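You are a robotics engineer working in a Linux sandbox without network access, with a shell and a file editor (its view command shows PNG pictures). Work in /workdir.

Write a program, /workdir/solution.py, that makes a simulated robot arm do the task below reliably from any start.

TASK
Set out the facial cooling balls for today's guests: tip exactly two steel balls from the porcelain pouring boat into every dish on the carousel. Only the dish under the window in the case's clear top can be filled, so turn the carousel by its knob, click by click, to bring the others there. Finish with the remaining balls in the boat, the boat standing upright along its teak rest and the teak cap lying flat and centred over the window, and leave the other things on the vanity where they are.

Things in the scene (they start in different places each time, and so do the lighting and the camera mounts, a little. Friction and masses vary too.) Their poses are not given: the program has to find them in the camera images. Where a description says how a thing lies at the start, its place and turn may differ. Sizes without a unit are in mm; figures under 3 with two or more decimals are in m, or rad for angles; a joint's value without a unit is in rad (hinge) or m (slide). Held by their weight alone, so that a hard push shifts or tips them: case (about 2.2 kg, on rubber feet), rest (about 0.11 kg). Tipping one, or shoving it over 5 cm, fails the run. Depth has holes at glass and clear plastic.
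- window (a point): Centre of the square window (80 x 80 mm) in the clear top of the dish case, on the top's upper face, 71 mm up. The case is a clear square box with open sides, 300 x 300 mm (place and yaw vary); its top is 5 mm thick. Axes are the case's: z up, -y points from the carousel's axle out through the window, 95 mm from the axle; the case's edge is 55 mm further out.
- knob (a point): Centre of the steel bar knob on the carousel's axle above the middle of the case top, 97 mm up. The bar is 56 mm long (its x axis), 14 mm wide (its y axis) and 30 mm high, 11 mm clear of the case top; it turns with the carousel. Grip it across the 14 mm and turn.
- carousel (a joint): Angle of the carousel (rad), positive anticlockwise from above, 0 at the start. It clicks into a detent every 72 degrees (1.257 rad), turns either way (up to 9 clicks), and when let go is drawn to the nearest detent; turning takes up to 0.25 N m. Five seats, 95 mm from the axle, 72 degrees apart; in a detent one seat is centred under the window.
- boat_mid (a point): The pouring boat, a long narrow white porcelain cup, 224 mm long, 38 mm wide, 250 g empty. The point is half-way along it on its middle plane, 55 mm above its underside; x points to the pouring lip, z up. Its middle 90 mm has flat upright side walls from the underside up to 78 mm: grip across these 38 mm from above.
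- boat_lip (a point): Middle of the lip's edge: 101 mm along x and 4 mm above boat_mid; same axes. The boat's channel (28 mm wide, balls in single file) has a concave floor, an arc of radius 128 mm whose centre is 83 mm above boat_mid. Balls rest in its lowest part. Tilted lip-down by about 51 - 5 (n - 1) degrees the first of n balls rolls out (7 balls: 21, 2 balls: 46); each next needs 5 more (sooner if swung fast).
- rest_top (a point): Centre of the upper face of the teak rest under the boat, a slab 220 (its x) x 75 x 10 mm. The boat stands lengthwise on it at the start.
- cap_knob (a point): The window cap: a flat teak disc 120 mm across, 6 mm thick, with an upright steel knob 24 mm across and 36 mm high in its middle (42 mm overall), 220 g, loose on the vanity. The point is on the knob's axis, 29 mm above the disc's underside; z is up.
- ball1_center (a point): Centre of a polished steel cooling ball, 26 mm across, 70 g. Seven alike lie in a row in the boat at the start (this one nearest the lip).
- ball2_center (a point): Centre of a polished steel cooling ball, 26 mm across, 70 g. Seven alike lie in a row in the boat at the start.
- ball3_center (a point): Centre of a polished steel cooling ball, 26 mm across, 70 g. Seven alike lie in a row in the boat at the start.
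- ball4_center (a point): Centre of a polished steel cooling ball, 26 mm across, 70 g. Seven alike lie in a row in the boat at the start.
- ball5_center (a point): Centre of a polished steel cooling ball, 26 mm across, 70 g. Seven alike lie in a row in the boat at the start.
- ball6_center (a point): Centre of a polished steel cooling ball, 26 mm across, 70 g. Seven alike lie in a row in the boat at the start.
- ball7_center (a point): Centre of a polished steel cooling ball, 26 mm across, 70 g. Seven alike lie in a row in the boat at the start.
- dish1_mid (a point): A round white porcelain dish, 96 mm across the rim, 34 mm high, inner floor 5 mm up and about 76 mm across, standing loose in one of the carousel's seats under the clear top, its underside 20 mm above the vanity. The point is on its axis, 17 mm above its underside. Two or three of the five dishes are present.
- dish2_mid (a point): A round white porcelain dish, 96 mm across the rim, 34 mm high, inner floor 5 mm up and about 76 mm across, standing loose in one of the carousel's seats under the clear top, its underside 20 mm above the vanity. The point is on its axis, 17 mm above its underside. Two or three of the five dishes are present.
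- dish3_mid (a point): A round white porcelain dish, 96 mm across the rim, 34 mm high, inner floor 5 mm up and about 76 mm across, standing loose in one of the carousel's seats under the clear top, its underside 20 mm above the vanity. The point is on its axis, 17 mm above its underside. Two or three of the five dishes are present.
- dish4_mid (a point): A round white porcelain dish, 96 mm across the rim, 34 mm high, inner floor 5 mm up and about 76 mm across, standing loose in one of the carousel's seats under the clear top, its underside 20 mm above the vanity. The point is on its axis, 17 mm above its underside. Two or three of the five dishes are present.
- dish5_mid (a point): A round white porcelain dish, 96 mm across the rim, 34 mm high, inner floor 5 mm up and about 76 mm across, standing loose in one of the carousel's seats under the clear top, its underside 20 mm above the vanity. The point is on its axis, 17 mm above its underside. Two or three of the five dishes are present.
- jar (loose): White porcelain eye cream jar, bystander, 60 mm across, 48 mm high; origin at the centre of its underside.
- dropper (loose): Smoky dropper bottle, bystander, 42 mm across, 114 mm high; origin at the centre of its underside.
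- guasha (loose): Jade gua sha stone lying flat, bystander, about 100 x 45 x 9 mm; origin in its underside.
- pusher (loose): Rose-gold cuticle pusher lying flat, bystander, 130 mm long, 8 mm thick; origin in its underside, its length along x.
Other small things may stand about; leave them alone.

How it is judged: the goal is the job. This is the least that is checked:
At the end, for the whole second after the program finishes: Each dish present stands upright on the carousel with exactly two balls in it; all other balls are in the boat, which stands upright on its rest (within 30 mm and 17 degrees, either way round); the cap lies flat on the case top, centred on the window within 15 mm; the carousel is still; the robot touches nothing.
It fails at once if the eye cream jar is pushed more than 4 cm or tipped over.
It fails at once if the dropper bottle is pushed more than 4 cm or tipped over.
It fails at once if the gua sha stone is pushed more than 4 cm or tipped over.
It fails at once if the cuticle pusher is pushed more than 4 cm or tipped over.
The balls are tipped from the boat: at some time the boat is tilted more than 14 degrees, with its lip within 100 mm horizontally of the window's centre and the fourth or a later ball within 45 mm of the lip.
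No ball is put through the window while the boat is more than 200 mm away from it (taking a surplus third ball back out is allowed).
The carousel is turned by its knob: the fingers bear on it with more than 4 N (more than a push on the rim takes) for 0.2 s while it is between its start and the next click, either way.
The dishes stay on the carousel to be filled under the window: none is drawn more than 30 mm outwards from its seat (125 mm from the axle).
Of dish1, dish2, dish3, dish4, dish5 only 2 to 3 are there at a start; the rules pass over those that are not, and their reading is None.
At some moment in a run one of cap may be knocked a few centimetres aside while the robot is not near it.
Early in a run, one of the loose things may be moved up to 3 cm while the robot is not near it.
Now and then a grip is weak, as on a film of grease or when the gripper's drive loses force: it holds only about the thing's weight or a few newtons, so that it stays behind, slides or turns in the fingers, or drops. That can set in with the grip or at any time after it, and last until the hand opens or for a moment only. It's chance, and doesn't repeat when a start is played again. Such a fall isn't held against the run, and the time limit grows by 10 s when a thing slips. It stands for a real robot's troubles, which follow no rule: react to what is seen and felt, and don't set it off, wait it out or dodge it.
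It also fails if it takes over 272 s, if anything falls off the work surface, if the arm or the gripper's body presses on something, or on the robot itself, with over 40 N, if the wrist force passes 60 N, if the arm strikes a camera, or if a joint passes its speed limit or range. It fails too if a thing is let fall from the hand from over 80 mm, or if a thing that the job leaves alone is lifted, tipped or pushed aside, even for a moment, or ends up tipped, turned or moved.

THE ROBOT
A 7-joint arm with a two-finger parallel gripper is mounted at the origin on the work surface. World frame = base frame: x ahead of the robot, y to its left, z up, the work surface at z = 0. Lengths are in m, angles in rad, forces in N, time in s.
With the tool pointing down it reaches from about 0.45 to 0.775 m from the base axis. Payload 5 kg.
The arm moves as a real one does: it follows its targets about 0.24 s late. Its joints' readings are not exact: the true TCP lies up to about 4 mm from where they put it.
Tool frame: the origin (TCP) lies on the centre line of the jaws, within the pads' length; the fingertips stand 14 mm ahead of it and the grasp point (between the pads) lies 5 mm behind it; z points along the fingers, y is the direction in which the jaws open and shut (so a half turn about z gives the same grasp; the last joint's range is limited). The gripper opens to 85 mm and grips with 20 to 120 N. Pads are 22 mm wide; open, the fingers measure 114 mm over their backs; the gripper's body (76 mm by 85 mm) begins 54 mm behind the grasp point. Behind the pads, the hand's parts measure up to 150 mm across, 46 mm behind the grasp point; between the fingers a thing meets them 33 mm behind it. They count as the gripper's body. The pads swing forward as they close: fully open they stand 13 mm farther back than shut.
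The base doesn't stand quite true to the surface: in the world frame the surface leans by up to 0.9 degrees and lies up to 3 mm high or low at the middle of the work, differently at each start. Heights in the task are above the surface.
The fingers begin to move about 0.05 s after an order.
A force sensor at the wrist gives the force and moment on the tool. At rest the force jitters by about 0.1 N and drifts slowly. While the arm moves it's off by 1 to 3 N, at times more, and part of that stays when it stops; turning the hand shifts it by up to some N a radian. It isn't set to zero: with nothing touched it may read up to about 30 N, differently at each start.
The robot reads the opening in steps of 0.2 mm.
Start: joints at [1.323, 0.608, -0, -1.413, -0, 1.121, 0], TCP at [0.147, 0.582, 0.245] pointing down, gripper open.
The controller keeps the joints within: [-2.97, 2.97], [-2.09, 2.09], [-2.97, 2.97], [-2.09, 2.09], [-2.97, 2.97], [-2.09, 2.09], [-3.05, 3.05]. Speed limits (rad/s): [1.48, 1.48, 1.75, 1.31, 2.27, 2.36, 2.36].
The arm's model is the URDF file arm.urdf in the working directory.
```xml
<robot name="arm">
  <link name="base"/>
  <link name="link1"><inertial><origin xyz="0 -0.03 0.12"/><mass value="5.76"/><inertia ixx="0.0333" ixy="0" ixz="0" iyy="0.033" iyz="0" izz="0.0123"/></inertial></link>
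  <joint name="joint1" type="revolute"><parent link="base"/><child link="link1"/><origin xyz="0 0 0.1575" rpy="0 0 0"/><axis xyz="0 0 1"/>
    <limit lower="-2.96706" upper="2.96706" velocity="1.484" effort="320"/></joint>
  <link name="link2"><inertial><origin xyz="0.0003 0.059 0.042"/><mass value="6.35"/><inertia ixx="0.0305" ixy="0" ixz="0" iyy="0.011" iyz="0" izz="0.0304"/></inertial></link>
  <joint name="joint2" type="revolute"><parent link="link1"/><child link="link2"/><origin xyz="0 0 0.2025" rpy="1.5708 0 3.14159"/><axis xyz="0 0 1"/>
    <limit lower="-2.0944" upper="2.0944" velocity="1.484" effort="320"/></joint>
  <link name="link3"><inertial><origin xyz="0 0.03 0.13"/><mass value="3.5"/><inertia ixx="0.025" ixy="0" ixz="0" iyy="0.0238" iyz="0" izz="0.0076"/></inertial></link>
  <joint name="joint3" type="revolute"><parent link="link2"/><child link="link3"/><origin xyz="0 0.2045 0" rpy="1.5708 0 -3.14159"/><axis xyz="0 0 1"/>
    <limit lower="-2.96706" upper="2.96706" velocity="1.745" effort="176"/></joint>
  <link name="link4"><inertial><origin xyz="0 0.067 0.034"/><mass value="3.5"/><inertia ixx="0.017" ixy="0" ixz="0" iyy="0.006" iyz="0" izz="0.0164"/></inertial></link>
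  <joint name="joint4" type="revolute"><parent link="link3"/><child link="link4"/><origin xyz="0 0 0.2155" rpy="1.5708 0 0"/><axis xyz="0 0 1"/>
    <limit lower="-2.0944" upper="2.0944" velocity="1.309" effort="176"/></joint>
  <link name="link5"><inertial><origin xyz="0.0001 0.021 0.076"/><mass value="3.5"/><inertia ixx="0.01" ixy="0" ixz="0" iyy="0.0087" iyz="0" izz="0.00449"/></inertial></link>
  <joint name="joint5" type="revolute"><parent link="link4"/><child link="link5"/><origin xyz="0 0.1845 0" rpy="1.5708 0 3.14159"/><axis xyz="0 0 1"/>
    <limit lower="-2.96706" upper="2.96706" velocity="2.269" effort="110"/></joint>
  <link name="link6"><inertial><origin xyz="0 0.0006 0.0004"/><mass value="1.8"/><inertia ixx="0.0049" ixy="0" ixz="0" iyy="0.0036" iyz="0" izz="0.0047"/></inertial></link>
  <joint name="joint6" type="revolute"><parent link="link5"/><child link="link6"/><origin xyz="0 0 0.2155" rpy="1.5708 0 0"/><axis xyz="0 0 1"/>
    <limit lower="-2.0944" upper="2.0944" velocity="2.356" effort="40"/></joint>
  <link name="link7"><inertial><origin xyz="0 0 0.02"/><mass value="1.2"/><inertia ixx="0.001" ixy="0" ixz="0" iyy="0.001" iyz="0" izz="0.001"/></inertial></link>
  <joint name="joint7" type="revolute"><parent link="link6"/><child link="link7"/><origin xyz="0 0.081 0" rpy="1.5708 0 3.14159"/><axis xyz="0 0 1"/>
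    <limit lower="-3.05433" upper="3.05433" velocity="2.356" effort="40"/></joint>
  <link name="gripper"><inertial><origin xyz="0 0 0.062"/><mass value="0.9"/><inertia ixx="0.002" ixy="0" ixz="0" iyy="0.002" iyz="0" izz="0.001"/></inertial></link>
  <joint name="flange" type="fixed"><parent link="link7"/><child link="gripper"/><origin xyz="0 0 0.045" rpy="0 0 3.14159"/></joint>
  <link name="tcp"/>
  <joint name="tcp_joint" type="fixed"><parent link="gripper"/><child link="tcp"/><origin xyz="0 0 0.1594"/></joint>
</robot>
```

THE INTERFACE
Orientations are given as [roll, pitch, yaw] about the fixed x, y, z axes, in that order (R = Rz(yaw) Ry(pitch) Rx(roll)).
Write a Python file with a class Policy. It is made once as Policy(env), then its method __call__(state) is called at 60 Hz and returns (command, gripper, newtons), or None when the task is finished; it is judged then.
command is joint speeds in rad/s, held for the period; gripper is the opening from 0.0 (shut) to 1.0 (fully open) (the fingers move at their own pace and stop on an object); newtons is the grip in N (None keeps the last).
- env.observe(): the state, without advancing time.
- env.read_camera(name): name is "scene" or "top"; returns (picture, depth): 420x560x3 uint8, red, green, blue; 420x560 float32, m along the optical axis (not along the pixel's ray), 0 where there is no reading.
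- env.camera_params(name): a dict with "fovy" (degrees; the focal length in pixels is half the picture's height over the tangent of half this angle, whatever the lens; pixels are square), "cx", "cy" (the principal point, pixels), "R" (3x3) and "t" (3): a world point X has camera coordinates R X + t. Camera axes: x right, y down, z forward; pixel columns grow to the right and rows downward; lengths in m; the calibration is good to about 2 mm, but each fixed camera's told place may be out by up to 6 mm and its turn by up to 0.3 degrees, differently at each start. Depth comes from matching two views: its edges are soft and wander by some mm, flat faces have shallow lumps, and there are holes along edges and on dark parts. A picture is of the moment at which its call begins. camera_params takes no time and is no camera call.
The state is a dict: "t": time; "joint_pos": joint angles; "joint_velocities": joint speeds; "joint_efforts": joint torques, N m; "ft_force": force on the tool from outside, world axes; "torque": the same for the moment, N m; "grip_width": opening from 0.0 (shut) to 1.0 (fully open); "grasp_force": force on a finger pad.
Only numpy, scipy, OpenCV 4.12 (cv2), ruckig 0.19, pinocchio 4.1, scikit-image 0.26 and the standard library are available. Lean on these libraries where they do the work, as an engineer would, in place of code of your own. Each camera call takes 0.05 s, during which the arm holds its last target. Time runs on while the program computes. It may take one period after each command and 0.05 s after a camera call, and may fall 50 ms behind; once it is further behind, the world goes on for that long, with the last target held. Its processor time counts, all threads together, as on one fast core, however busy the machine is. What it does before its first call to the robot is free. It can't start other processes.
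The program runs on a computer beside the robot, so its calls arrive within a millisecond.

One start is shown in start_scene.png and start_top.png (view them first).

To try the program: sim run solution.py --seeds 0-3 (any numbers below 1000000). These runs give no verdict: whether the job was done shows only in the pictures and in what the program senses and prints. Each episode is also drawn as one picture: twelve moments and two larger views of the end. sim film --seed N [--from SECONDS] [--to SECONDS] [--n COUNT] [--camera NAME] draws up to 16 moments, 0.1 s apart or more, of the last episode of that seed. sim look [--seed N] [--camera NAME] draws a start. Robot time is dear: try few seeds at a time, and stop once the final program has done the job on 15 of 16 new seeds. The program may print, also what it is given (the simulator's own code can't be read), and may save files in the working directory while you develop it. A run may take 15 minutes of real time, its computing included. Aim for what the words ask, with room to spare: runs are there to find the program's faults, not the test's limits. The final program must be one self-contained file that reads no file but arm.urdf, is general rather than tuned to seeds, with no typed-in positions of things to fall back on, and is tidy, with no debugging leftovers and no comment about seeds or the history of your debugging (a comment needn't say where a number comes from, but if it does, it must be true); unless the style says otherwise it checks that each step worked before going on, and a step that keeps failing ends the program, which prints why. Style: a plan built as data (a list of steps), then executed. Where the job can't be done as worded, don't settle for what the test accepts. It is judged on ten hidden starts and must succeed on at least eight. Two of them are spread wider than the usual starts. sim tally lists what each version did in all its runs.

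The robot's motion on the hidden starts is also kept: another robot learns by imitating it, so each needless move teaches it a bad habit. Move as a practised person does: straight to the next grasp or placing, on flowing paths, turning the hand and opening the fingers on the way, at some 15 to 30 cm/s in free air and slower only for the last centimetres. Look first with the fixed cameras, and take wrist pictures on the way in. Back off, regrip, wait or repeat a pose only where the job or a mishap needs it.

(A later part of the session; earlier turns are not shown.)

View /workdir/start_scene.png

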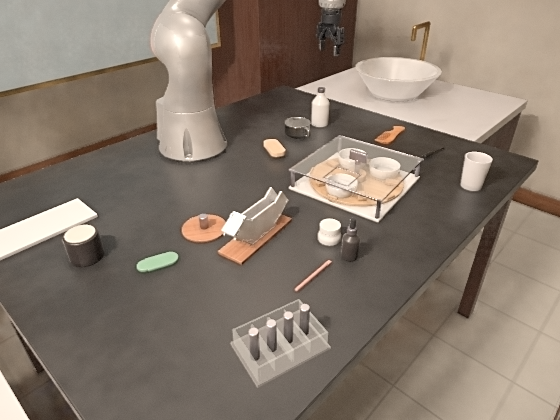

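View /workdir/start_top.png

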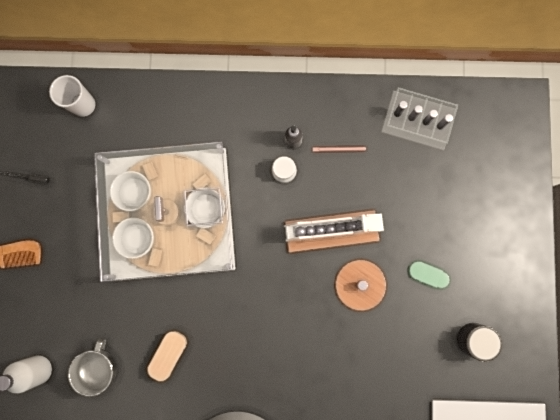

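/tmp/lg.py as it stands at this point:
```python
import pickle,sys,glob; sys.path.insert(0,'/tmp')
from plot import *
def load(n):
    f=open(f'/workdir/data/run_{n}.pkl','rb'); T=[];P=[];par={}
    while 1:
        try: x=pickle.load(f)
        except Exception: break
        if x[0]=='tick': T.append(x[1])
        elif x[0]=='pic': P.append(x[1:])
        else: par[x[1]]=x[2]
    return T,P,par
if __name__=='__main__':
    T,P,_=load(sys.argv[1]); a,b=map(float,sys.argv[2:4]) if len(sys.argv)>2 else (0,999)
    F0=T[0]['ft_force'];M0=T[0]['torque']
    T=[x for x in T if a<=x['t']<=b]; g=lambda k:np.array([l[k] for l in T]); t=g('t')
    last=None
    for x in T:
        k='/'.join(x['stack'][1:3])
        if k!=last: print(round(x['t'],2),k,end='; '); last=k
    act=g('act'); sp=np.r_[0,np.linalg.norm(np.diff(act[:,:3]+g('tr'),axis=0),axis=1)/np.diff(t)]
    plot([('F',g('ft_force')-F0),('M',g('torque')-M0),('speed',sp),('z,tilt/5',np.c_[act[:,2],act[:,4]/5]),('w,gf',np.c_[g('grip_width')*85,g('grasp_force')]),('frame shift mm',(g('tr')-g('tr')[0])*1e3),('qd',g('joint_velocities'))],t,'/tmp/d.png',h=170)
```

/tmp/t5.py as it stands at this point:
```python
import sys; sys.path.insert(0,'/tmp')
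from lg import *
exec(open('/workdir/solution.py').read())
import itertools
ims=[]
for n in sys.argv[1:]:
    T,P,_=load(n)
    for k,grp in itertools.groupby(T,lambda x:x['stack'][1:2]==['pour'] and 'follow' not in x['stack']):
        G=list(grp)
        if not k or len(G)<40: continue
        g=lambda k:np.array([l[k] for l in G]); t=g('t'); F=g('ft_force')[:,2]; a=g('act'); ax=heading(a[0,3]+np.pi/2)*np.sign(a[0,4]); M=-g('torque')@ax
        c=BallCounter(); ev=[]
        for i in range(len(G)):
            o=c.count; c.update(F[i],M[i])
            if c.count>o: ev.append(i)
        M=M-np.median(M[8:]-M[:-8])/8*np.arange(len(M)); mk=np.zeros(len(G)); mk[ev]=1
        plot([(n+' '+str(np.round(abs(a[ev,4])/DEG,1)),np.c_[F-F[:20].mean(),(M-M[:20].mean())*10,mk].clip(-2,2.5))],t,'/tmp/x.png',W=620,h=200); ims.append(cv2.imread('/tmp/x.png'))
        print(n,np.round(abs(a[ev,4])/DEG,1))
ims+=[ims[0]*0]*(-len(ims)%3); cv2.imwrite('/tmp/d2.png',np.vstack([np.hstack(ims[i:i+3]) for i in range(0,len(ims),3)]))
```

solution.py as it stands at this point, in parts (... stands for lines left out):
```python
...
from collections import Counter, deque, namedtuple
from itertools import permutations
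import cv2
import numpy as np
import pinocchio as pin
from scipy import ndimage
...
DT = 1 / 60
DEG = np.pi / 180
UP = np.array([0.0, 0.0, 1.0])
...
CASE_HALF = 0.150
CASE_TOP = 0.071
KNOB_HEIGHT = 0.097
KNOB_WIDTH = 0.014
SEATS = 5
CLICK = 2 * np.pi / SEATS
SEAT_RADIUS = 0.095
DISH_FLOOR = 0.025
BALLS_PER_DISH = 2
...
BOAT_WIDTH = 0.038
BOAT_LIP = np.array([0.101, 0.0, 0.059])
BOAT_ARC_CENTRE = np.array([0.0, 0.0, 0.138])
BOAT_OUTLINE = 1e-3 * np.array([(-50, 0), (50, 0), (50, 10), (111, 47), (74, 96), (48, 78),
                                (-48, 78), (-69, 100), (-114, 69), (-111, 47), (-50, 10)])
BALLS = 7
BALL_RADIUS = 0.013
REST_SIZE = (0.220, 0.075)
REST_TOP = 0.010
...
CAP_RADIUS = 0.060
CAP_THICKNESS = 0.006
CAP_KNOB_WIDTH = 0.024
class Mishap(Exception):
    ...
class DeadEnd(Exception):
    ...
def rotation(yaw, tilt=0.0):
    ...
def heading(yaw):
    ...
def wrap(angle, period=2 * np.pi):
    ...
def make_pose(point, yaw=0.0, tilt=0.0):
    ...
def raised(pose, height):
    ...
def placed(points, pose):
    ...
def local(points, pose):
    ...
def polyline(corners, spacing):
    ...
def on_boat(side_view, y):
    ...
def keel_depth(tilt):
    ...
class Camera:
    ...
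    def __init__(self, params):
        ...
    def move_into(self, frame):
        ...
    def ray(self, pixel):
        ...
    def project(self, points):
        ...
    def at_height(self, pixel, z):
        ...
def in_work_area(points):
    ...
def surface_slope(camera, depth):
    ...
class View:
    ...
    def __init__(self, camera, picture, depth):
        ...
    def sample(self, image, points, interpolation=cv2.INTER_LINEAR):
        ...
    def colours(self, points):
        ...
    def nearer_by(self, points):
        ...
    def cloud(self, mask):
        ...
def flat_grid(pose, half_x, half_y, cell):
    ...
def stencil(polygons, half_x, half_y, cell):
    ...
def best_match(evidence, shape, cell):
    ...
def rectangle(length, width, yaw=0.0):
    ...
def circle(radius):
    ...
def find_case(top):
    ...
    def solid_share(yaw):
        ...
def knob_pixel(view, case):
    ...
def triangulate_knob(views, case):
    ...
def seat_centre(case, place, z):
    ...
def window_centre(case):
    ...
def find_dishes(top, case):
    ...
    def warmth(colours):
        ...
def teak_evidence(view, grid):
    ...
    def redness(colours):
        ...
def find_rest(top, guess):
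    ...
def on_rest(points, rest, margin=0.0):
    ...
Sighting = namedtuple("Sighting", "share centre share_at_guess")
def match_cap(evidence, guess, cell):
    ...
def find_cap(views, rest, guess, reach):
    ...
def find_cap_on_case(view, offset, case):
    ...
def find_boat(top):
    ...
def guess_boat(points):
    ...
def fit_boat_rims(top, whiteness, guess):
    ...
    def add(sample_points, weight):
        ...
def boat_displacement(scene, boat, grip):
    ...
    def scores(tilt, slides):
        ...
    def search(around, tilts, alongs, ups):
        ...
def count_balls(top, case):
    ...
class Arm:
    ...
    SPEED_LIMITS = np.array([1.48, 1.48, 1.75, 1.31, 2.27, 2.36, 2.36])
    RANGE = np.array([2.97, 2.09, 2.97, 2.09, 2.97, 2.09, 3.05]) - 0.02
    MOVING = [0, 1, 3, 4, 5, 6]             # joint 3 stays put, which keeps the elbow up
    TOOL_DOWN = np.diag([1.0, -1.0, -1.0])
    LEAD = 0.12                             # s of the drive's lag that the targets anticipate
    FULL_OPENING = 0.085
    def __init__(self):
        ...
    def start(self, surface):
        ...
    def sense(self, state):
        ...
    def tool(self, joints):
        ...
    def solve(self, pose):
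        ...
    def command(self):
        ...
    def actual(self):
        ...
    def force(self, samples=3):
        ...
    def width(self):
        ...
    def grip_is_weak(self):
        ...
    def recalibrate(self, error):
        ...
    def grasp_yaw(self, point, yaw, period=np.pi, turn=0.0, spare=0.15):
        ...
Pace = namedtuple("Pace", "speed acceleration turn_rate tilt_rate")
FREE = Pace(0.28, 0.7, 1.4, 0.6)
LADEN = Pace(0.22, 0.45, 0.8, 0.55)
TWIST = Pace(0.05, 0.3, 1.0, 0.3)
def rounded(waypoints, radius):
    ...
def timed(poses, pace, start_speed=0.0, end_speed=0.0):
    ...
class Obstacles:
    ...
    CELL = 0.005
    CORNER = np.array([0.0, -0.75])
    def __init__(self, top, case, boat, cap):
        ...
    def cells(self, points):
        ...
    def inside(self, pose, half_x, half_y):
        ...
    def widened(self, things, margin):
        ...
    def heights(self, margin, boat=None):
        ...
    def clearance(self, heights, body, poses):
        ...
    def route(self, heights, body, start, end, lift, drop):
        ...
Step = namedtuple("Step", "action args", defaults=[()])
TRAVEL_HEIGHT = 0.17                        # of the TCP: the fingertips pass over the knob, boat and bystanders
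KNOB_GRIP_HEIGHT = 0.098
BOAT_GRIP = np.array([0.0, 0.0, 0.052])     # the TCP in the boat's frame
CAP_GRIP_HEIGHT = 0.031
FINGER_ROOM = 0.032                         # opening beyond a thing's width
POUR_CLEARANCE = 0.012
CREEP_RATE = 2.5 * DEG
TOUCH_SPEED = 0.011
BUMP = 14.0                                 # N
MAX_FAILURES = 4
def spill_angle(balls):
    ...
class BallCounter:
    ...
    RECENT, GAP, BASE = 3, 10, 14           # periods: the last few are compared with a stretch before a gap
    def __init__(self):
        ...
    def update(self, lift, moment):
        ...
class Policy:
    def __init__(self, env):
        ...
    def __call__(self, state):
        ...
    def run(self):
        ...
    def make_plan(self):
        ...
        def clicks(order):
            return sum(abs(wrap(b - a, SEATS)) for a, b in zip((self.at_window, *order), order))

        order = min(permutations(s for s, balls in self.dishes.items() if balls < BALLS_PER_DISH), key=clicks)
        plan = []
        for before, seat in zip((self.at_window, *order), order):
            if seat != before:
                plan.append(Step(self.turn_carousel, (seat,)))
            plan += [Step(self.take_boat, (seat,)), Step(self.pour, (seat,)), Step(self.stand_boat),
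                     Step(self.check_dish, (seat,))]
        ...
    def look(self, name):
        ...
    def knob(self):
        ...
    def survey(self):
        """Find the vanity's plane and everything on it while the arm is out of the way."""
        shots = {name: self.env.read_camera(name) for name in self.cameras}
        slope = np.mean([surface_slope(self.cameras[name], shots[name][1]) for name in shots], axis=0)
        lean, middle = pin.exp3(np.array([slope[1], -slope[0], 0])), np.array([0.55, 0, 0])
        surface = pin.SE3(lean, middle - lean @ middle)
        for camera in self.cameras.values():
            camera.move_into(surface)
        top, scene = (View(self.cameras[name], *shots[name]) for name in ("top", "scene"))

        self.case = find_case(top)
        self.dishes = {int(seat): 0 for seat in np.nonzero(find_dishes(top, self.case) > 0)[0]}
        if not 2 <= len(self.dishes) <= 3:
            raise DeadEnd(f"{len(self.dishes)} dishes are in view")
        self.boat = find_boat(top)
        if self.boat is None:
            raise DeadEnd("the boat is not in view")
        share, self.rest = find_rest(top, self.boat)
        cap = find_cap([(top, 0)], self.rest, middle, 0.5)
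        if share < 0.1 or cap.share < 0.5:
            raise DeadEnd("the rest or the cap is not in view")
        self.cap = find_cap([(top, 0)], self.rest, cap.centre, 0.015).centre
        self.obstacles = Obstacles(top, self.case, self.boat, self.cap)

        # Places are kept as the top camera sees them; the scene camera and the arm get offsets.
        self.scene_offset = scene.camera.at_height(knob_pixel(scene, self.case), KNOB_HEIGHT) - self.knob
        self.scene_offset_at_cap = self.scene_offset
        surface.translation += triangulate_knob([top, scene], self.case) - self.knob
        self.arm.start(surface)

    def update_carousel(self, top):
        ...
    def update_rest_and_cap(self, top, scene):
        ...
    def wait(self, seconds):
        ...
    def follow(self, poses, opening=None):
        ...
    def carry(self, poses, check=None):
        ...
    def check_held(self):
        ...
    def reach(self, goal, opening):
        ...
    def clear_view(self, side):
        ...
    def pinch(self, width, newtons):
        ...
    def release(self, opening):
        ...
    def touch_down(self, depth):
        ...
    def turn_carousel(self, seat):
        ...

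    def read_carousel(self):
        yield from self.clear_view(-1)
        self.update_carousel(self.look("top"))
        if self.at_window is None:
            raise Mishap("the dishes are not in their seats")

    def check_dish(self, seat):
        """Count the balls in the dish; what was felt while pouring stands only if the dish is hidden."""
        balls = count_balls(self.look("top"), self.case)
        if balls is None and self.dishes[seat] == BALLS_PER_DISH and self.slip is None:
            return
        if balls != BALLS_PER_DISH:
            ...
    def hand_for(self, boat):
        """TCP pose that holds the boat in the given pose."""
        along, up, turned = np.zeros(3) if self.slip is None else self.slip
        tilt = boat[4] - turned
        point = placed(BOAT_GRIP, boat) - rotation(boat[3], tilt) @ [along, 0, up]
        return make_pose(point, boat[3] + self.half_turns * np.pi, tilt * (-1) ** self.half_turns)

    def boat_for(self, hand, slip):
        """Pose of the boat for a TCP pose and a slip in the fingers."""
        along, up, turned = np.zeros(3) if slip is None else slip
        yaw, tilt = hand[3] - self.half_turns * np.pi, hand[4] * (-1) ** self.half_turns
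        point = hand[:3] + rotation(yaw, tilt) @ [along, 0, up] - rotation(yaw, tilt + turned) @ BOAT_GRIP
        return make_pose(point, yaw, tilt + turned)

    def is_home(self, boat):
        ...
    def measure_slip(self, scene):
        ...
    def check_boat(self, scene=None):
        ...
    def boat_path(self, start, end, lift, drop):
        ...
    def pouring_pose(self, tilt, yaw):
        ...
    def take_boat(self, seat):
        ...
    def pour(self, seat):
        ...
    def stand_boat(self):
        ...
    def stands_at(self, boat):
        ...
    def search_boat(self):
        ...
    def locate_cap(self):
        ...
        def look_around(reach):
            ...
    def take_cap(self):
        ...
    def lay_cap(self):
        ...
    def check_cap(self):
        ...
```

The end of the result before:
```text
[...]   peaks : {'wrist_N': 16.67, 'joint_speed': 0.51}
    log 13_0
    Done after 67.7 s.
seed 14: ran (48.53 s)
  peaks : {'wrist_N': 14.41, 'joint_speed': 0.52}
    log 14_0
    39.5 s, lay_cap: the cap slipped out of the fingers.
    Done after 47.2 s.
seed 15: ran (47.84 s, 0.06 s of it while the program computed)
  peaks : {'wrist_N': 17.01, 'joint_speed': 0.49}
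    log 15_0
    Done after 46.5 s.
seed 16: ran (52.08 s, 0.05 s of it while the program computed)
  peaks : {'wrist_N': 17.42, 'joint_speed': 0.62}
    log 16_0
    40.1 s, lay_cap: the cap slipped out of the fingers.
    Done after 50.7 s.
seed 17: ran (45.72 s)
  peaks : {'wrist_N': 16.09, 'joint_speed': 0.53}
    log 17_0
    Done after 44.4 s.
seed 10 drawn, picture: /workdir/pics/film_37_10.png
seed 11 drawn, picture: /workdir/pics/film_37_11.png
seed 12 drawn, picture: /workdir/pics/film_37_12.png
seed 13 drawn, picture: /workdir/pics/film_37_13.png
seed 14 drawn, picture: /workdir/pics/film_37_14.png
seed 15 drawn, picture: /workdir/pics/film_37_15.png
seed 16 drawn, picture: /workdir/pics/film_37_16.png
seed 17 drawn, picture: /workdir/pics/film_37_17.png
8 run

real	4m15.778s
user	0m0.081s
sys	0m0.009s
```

```bash
cd /workdir; ls -la data/run_12_0.pkl; python /tmp/lg.py 12_0; cp /tmp/d.png /tmp/d3.png; python /tmp/lg.py 10_0 7 14; cp /tmp/d.png /tmp/d4.png; python /tmp/t5.py 12_0 10_0
cat > /tmp/t11.py <<'E'
exec(open('/tmp/v.py').read())
tiles=[]
for n in sys.argv[1:]:
    T,V=views(n)
    for name,t,st,v,ex in V[2:]:
        if name=='scene' and ex['holding']=='boat':
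            h=ex['hand'].copy(); k=int(ex['half_turns']); h=make_pose(h[:3]+ex['scene_offset'],h[3]-k*np.pi,h[4]*(-1)**k)
            b=make_pose(placed(-BOAT_GRIP,h),*h[3:]); m,dd=boat_displacement(v,b,BOAT_GRIP)
            print(n,round(t,1),st[1],round(h[2]*1e3),round(h[4]/DEG),round(m,2),dd*[1e3,1e3,1/DEG])
            c=v.camera.project(h[:3]).astype(int); K=3; im=cv2.resize(v.picture[c[1]-38:c[1]+42,c[0]-50:c[0]+50,::-1],None,fx=K,fy=K,interpolation=cv2.INTER_CUBIC)
            cv2.polylines(im,[(((v.camera.project(placed(on_boat(BOAT_OUTLINE,-.019),b))-(c-[50,38])+.5)*K-.5)*16).astype(np.int32)],True,(255,0,255),1,cv2.LINE_AA,4)
            cv2.putText(im,f'{n} {t:.1f}',(5,15),0,.5,(0,255,255)); tiles.append(im)
        if name=='top' and 'check_dish' in st:
            c=v.camera.project(seat_centre(ex['case'],0,.04)).astype(int); im=cv2.resize(v.picture[c[1]-40:c[1]+40,c[0]-50:c[0]+50,::-1],None,fx=3,fy=3,interpolation=cv2.INTER_CUBIC); cv2.putText(im,f'{t:.1f} {count_balls(v,ex["case"])}',(5,15),0,.5,(0,0,255)); tiles.append(im)
sheet(tiles,6)
E
python /tmp/t11.py 12_0 10_0
```

View /tmp/d3.png

View /tmp/d.png

View /tmp/d2.png

View /tmp/d4.png

```text
-rw-r--r-- 1 agent agent 67108864 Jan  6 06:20 data/run_12_0.pkl
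0.0 take_boat/reach; 4.39 take_boat/pinch; 5.39 pour/carry; 7.69 pour; 11.64 stand_boat/carry; 13.79 stand_boat/touch_down; 14.38 stand_boat/release; 14.59 check_dish/wait; 15.09 take_boat/reach; 15.39 take_boat/pinch; 16.38 pour/carry; 18.73 pour; 23.29 stand_boat/carry; 25.52 stand_boat/touch_down; 26.14 stand_boat/release; 26.36 turn_carousel/reach; 29.64 turn_carousel/pinch; 30.73 turn_carousel; 32.33 turn_carousel/release; 32.54 take_boat/reach; 35.36 take_boat/pinch; 36.14 pour/carry; 38.01 stand_boat/wait; 38.16 stand_boat/carry; 40.04 stand_boat/wait; 40.19 stand_boat/carry; 40.67 stand_boat/touch_down; 41.46 stand_boat/release; 41.67 take_boat/reach; 43.34 take_boat/pinch; 44.12 pour/carry; 44.27 stand_boat/wait; 44.42 stand_boat/carry; 44.76 stand_boat/touch_down; 45.38 stand_boat/release; 45.59 take_boat/reach; 46.04 take_boat/pinch; 46.83 pour/carry; 49.29 pour; 55.36 stand_boat/carry; 57.73 stand_boat/touch_down; 58.36 stand_boat/release; 58.58 check_dish/wait; 59.08 take_boat/reach; 7.0 take_boat/reach; 8.57 take_boat/pinch; 9.35 pour/carry; 9.62 stand_boat/wait; 9.77 stand_boat/carry; 10.15 stand_boat/touch_down; 10.95 stand_boat/release; 11.17 take_boat/reach; 11.62 take_boat/pinch; 12.4 pour/carry; 12_0 [ 0.1  1.1  6.1 11.9 21.5 23.9 20.4]
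12_0 [ 0.1 11.6 30.  26.2]
12_0 [ 0.5 13.9]
12_0 [ 0.4 35.6 33. ]
10_0 [ 0.4 20.  25.1]
10_0 [ 0.6 29.8 34.8 30. ]
10_0 [ 0.6 13.5 39.7 46.  40.6]
12_0 5.9 pour 89 0 0.76 [10.  6.  1.]
12_0 7.7 pour 146 15 0.69 [ 3.  6. -1.]
12_0 11.6 pour 150 15 0.7 [ 2.  7. -1.]
12_0 13.2 stand_boat 117 2 0.72 [8. 4. 0.]
12_0 16.8 pour 89 0 0.75 [8. 6. 1.]
12_0 18.7 pour 149 20 0.71 [3. 4. 0.]
12_0 23.3 pour 151 21 0.71 [ 2.  6. -1.]
12_0 25.0 stand_boat 117 3 0.7 [9. 7. 0.]
12_0 36.6 pour 89 0 0.76 [8. 7. 1.]
12_0 38.2 stand_boat 145 18 0.7 [ 6. -1.  1.]
12_0 40.2 stand_boat 88 -1 0.75 [12. -2.  3.]
12_0 44.4 stand_boat 65 0 0.74 [0. 4. 1.]
12_0 47.3 pour 89 0 0.73 [0. 3. 2.]
12_0 49.3 pour 151 25 0.66 [2. 2. 2.]
12_0 55.4 pour 151 29 0.69 [-2.  4. -1.]
12_0 57.2 stand_boat 117 4 0.69 [-2.  6.  0.]
10_0 9.8 stand_boat 71 0 0.72 [0. 2. 1.]
10_0 12.9 pour 89 0 0.72 [-2.  4.  2.]
10_0 14.3 pour 146 15 0.77 [0. 5. 0.]
10_0 18.8 pour 150 17 0.78 [0. 6. 1.]
10_0 20.0 stand_boat 119 3 0.73 [0. 3. 2.]
10_0 30.3 pour 89 0 0.73 [-2.  5.  1.]
10_0 32.0 pour 151 25 0.74 [0. 3. 1.]
10_0 36.3 pour 151 26 0.72 [0. 5. 1.]
10_0 37.7 stand_boat 119 5 0.76 [0. 3. 1.]
10_0 48.7 pour 89 0 0.74 [-2.  4.  2.]
10_0 50.8 pour 154 35 0.71 [-2.  4.  0.]
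10_0 55.5 pour 161 37 0.74 [-2.  3.  0.]
10_0 57.2 stand_boat 119 6 0.74 [0. 5. 0.]
```

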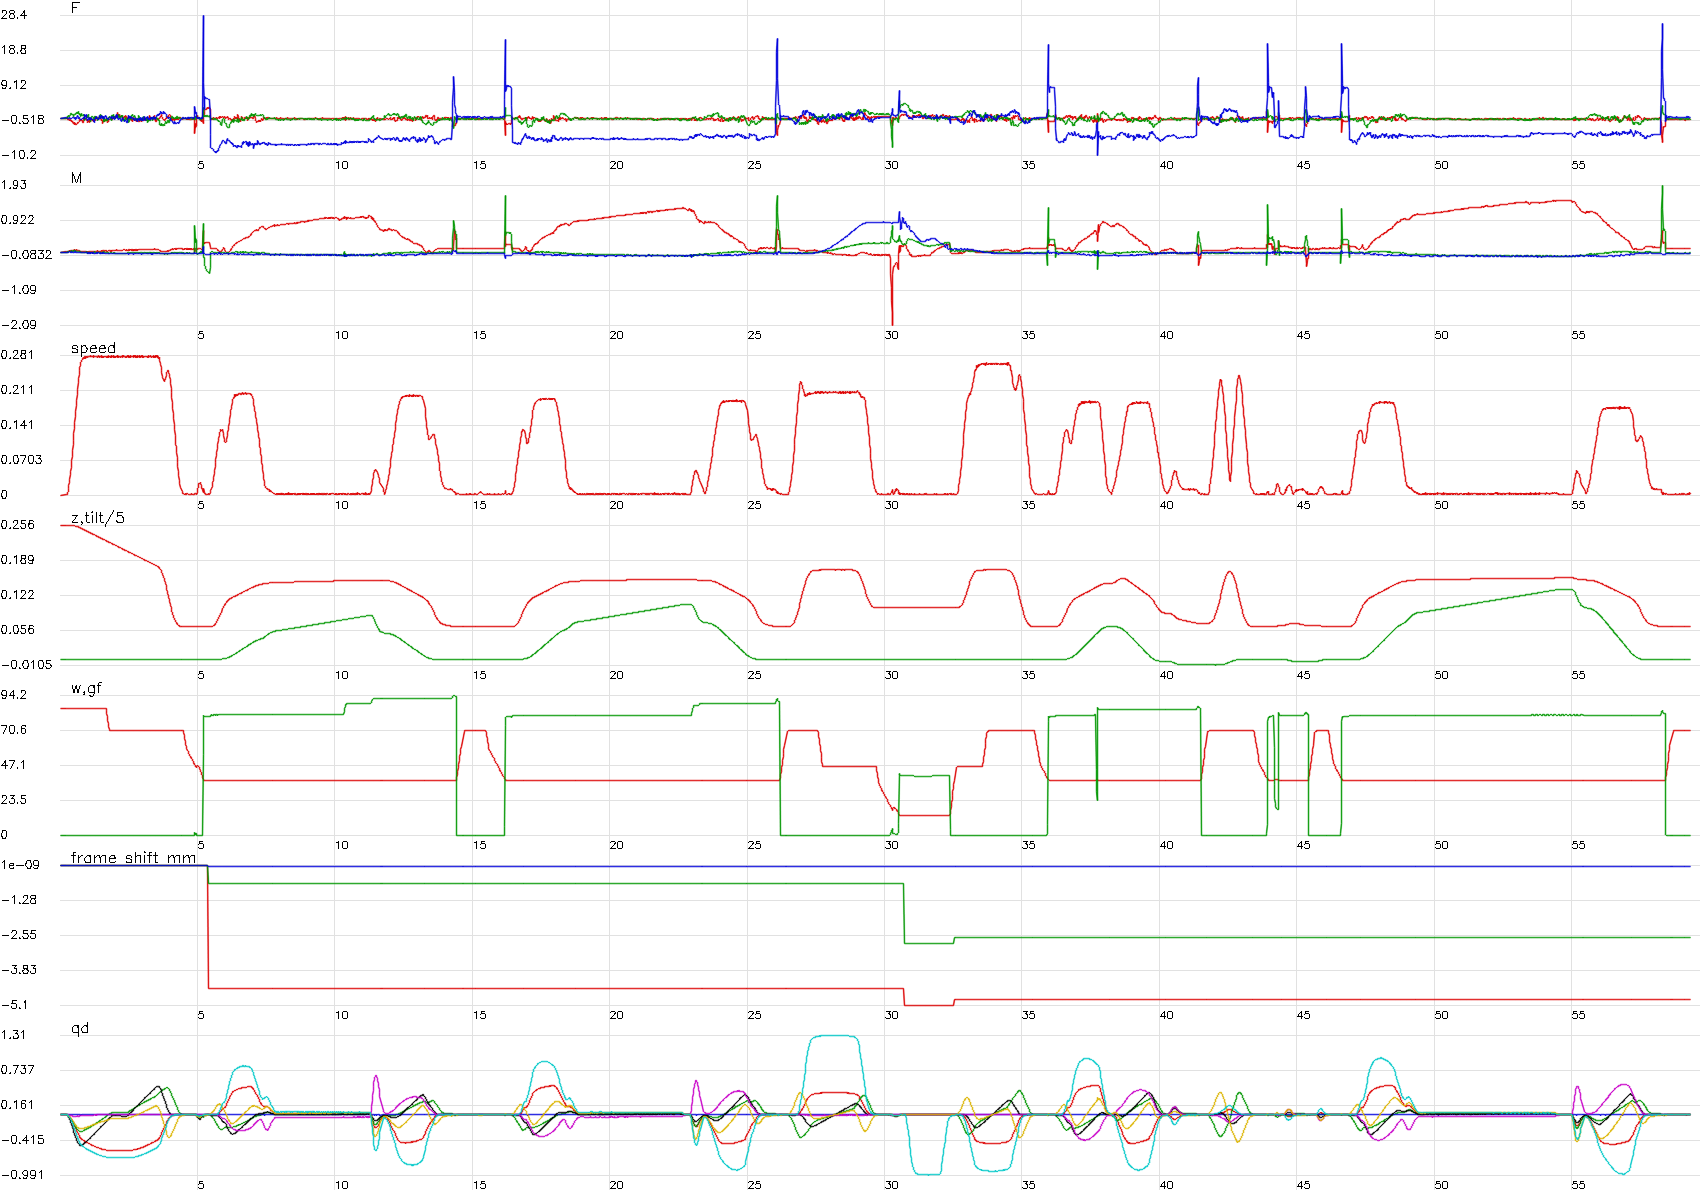

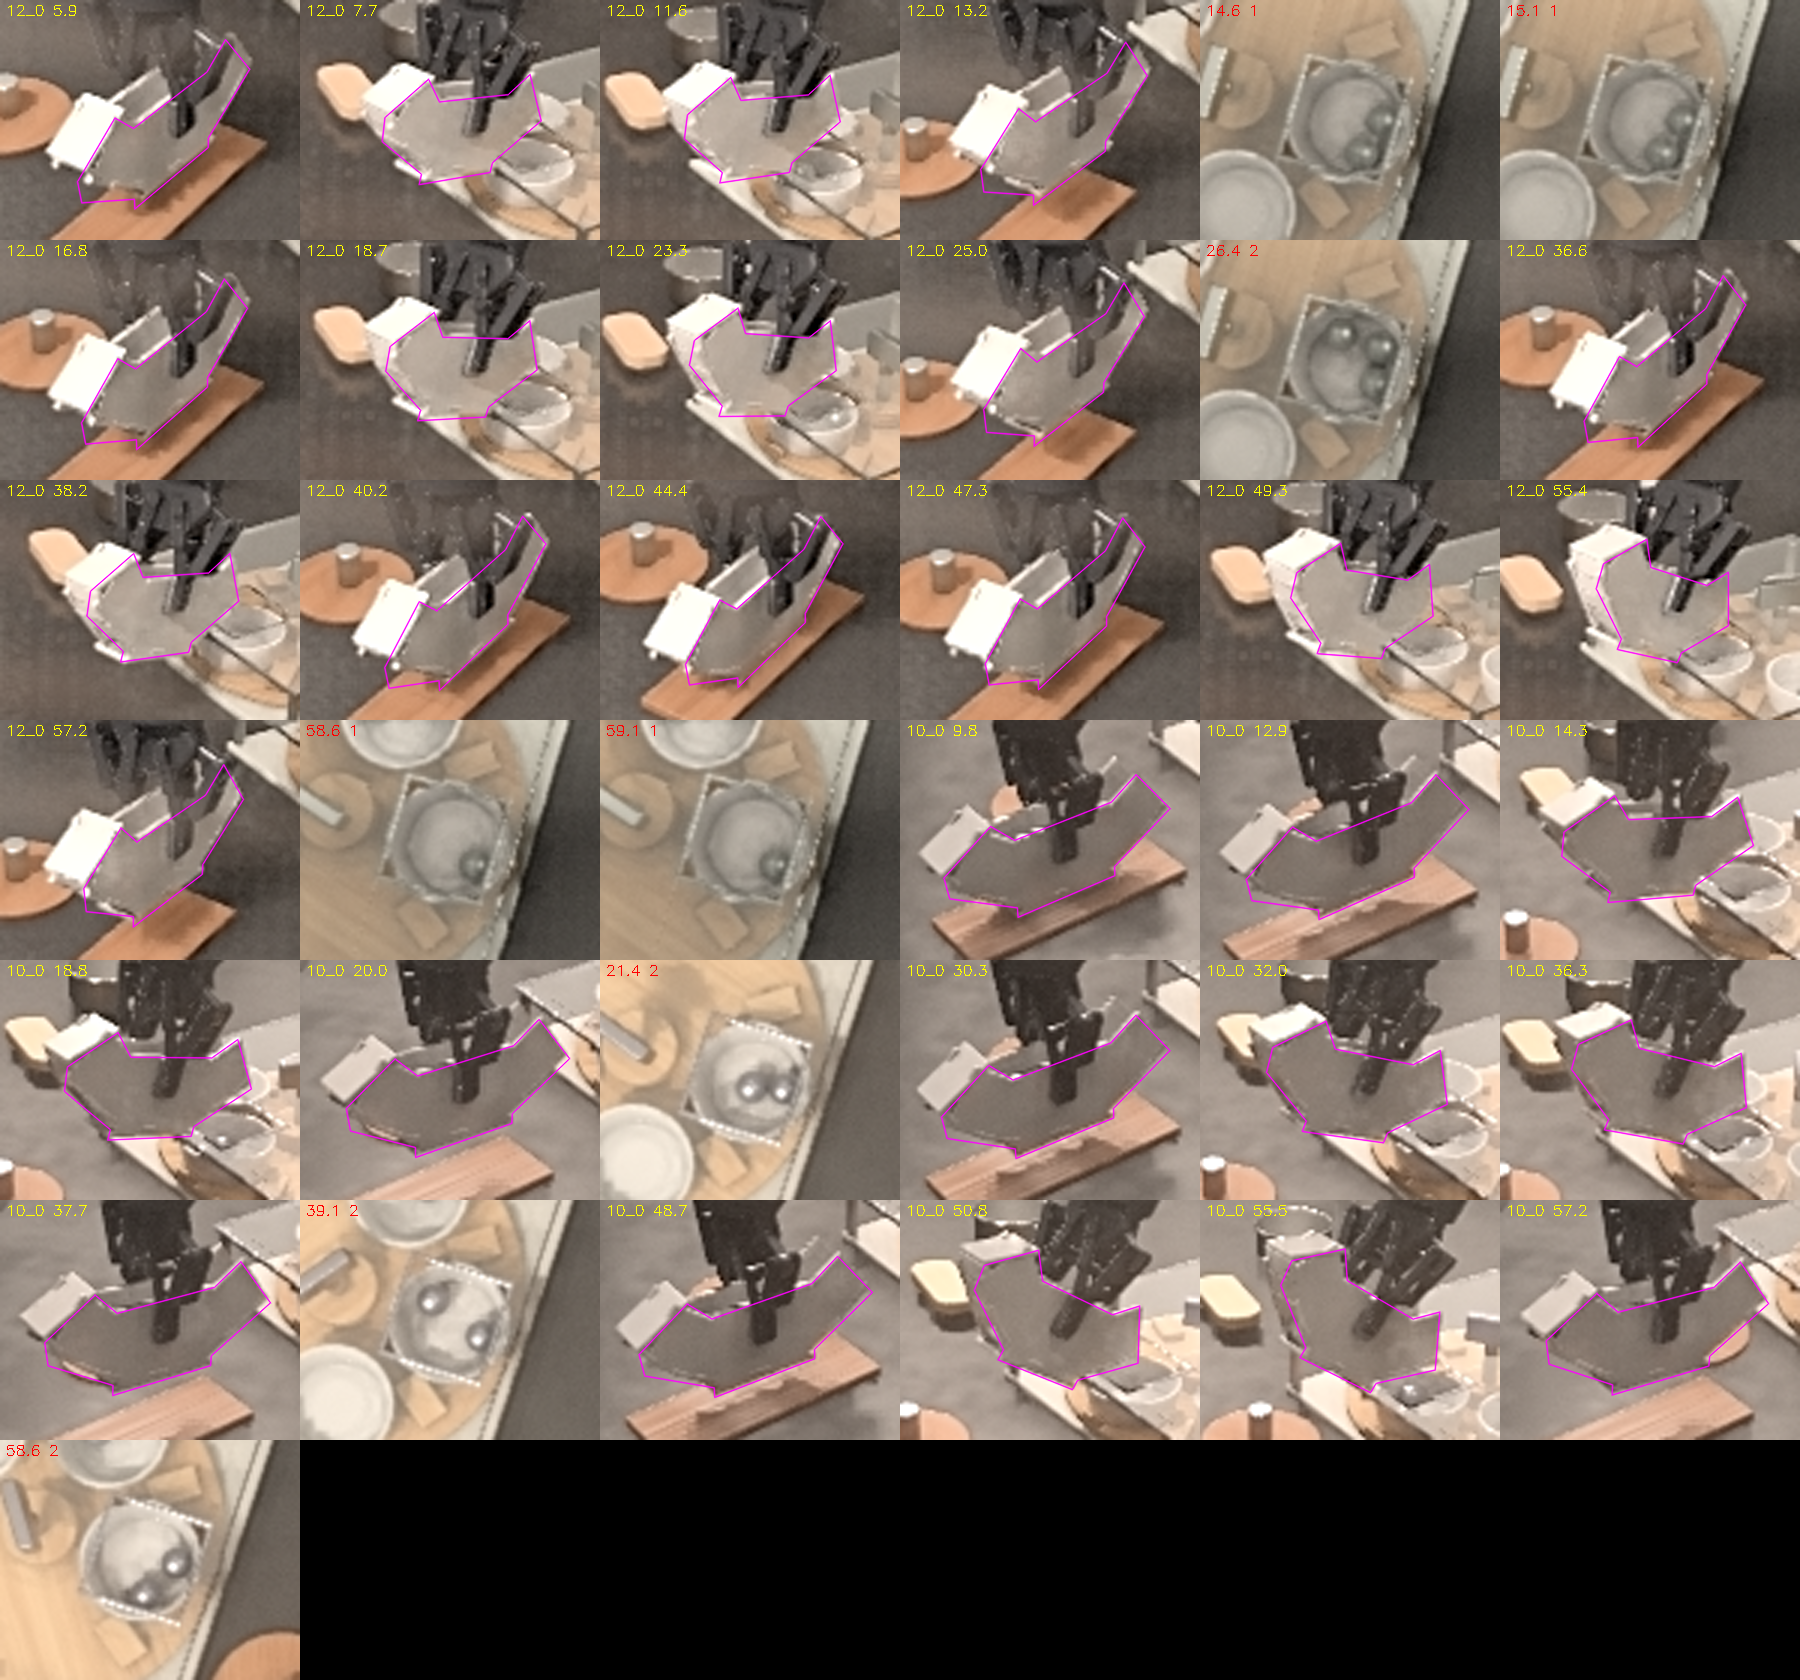

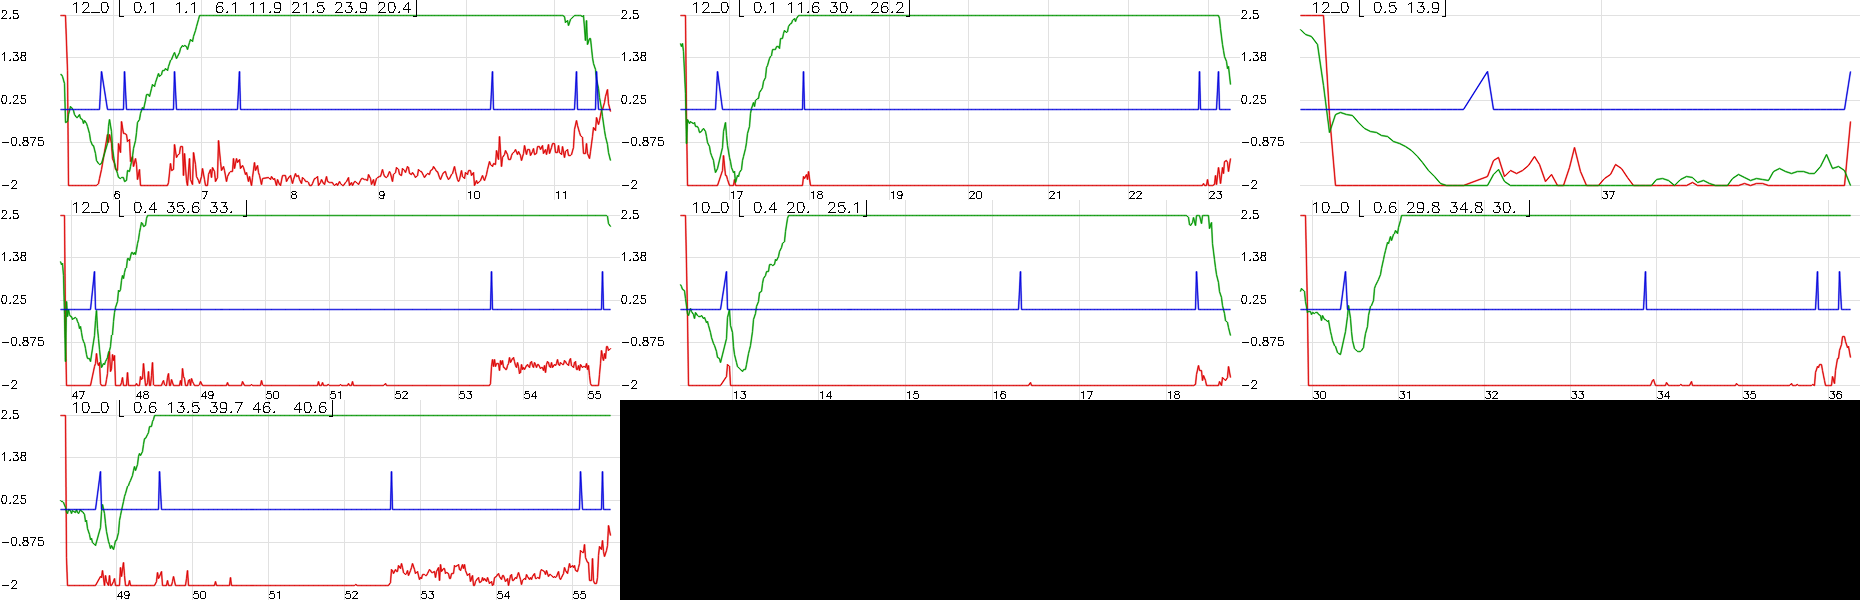

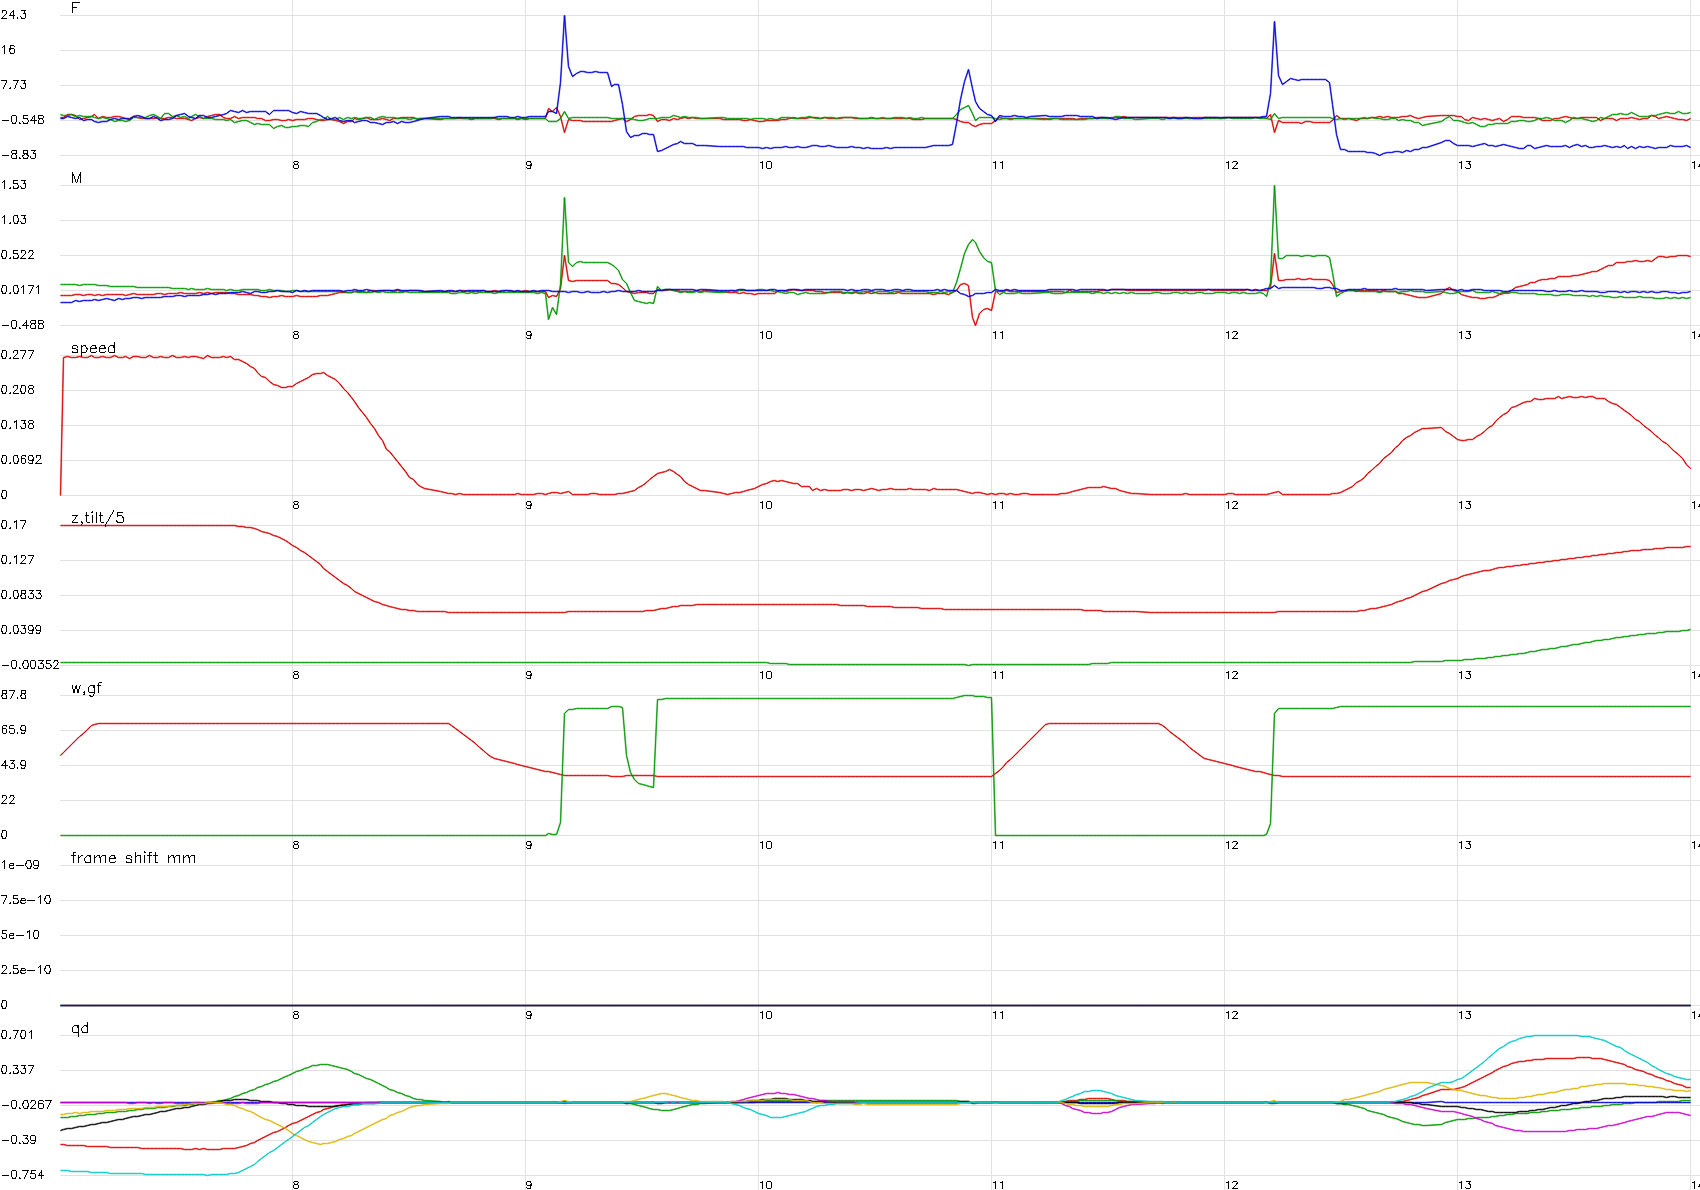

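```bash
cd /workdir; cat > /tmp/t12.py <<'E'
exec(open('/tmp/v.py').read())
import glob,os
D=[]
for f in sorted(glob.glob('data/run_*.pkl')):
    n=f[9:-4]; T,V=views(n); ref=None; seen=set()
    for name,t,st,v,ex in V[2:]:
        if name!='top': continue
        g=flat_grid(make_pose(seat_centre(ex['case'],0,.045),ex['case'][3]),.05,.05,.001)
        x=(v.sample(v.picture,g,cv2.INTER_CUBIC),v.nearer_by(g)); k=int(ex['at_window']) if 'at_window' in ex else -1
        if 'take_boat' in st and np.hypot(*(ex['hand'][:2]-ex['boat'][:2]))<.02 and k not in seen: ref=x; seen.add(k)
        if 'check_dish' in st or ('stand_boat' in st): D.append((n,t,ref,x))
pickle.dump(D,open('/tmp/D.pkl','wb'))
E
python /tmp/t12.py; cat > /tmp/t13.py <<'E'
exec(open('/tmp/v.py').read())
D=pickle.load(open('/tmp/D.pkl','rb')); tiles=[]
for n,t,(r,rd),(p,pd) in D:
    L=lambda x:np.log(x.mean(-1)+20)
    im=np.hstack([p[...,::-1],col(L(p)-L(r),-.5,.3),col(pd-rd,-.01,.025,np.isnan(pd-rd))]).copy(); cv2.putText(im,n,(0,10),0,.4,(0,0,255)); tiles.append(im)
sheet(tiles,6)
E
python /tmp/t13.py
```

View /tmp/d.png

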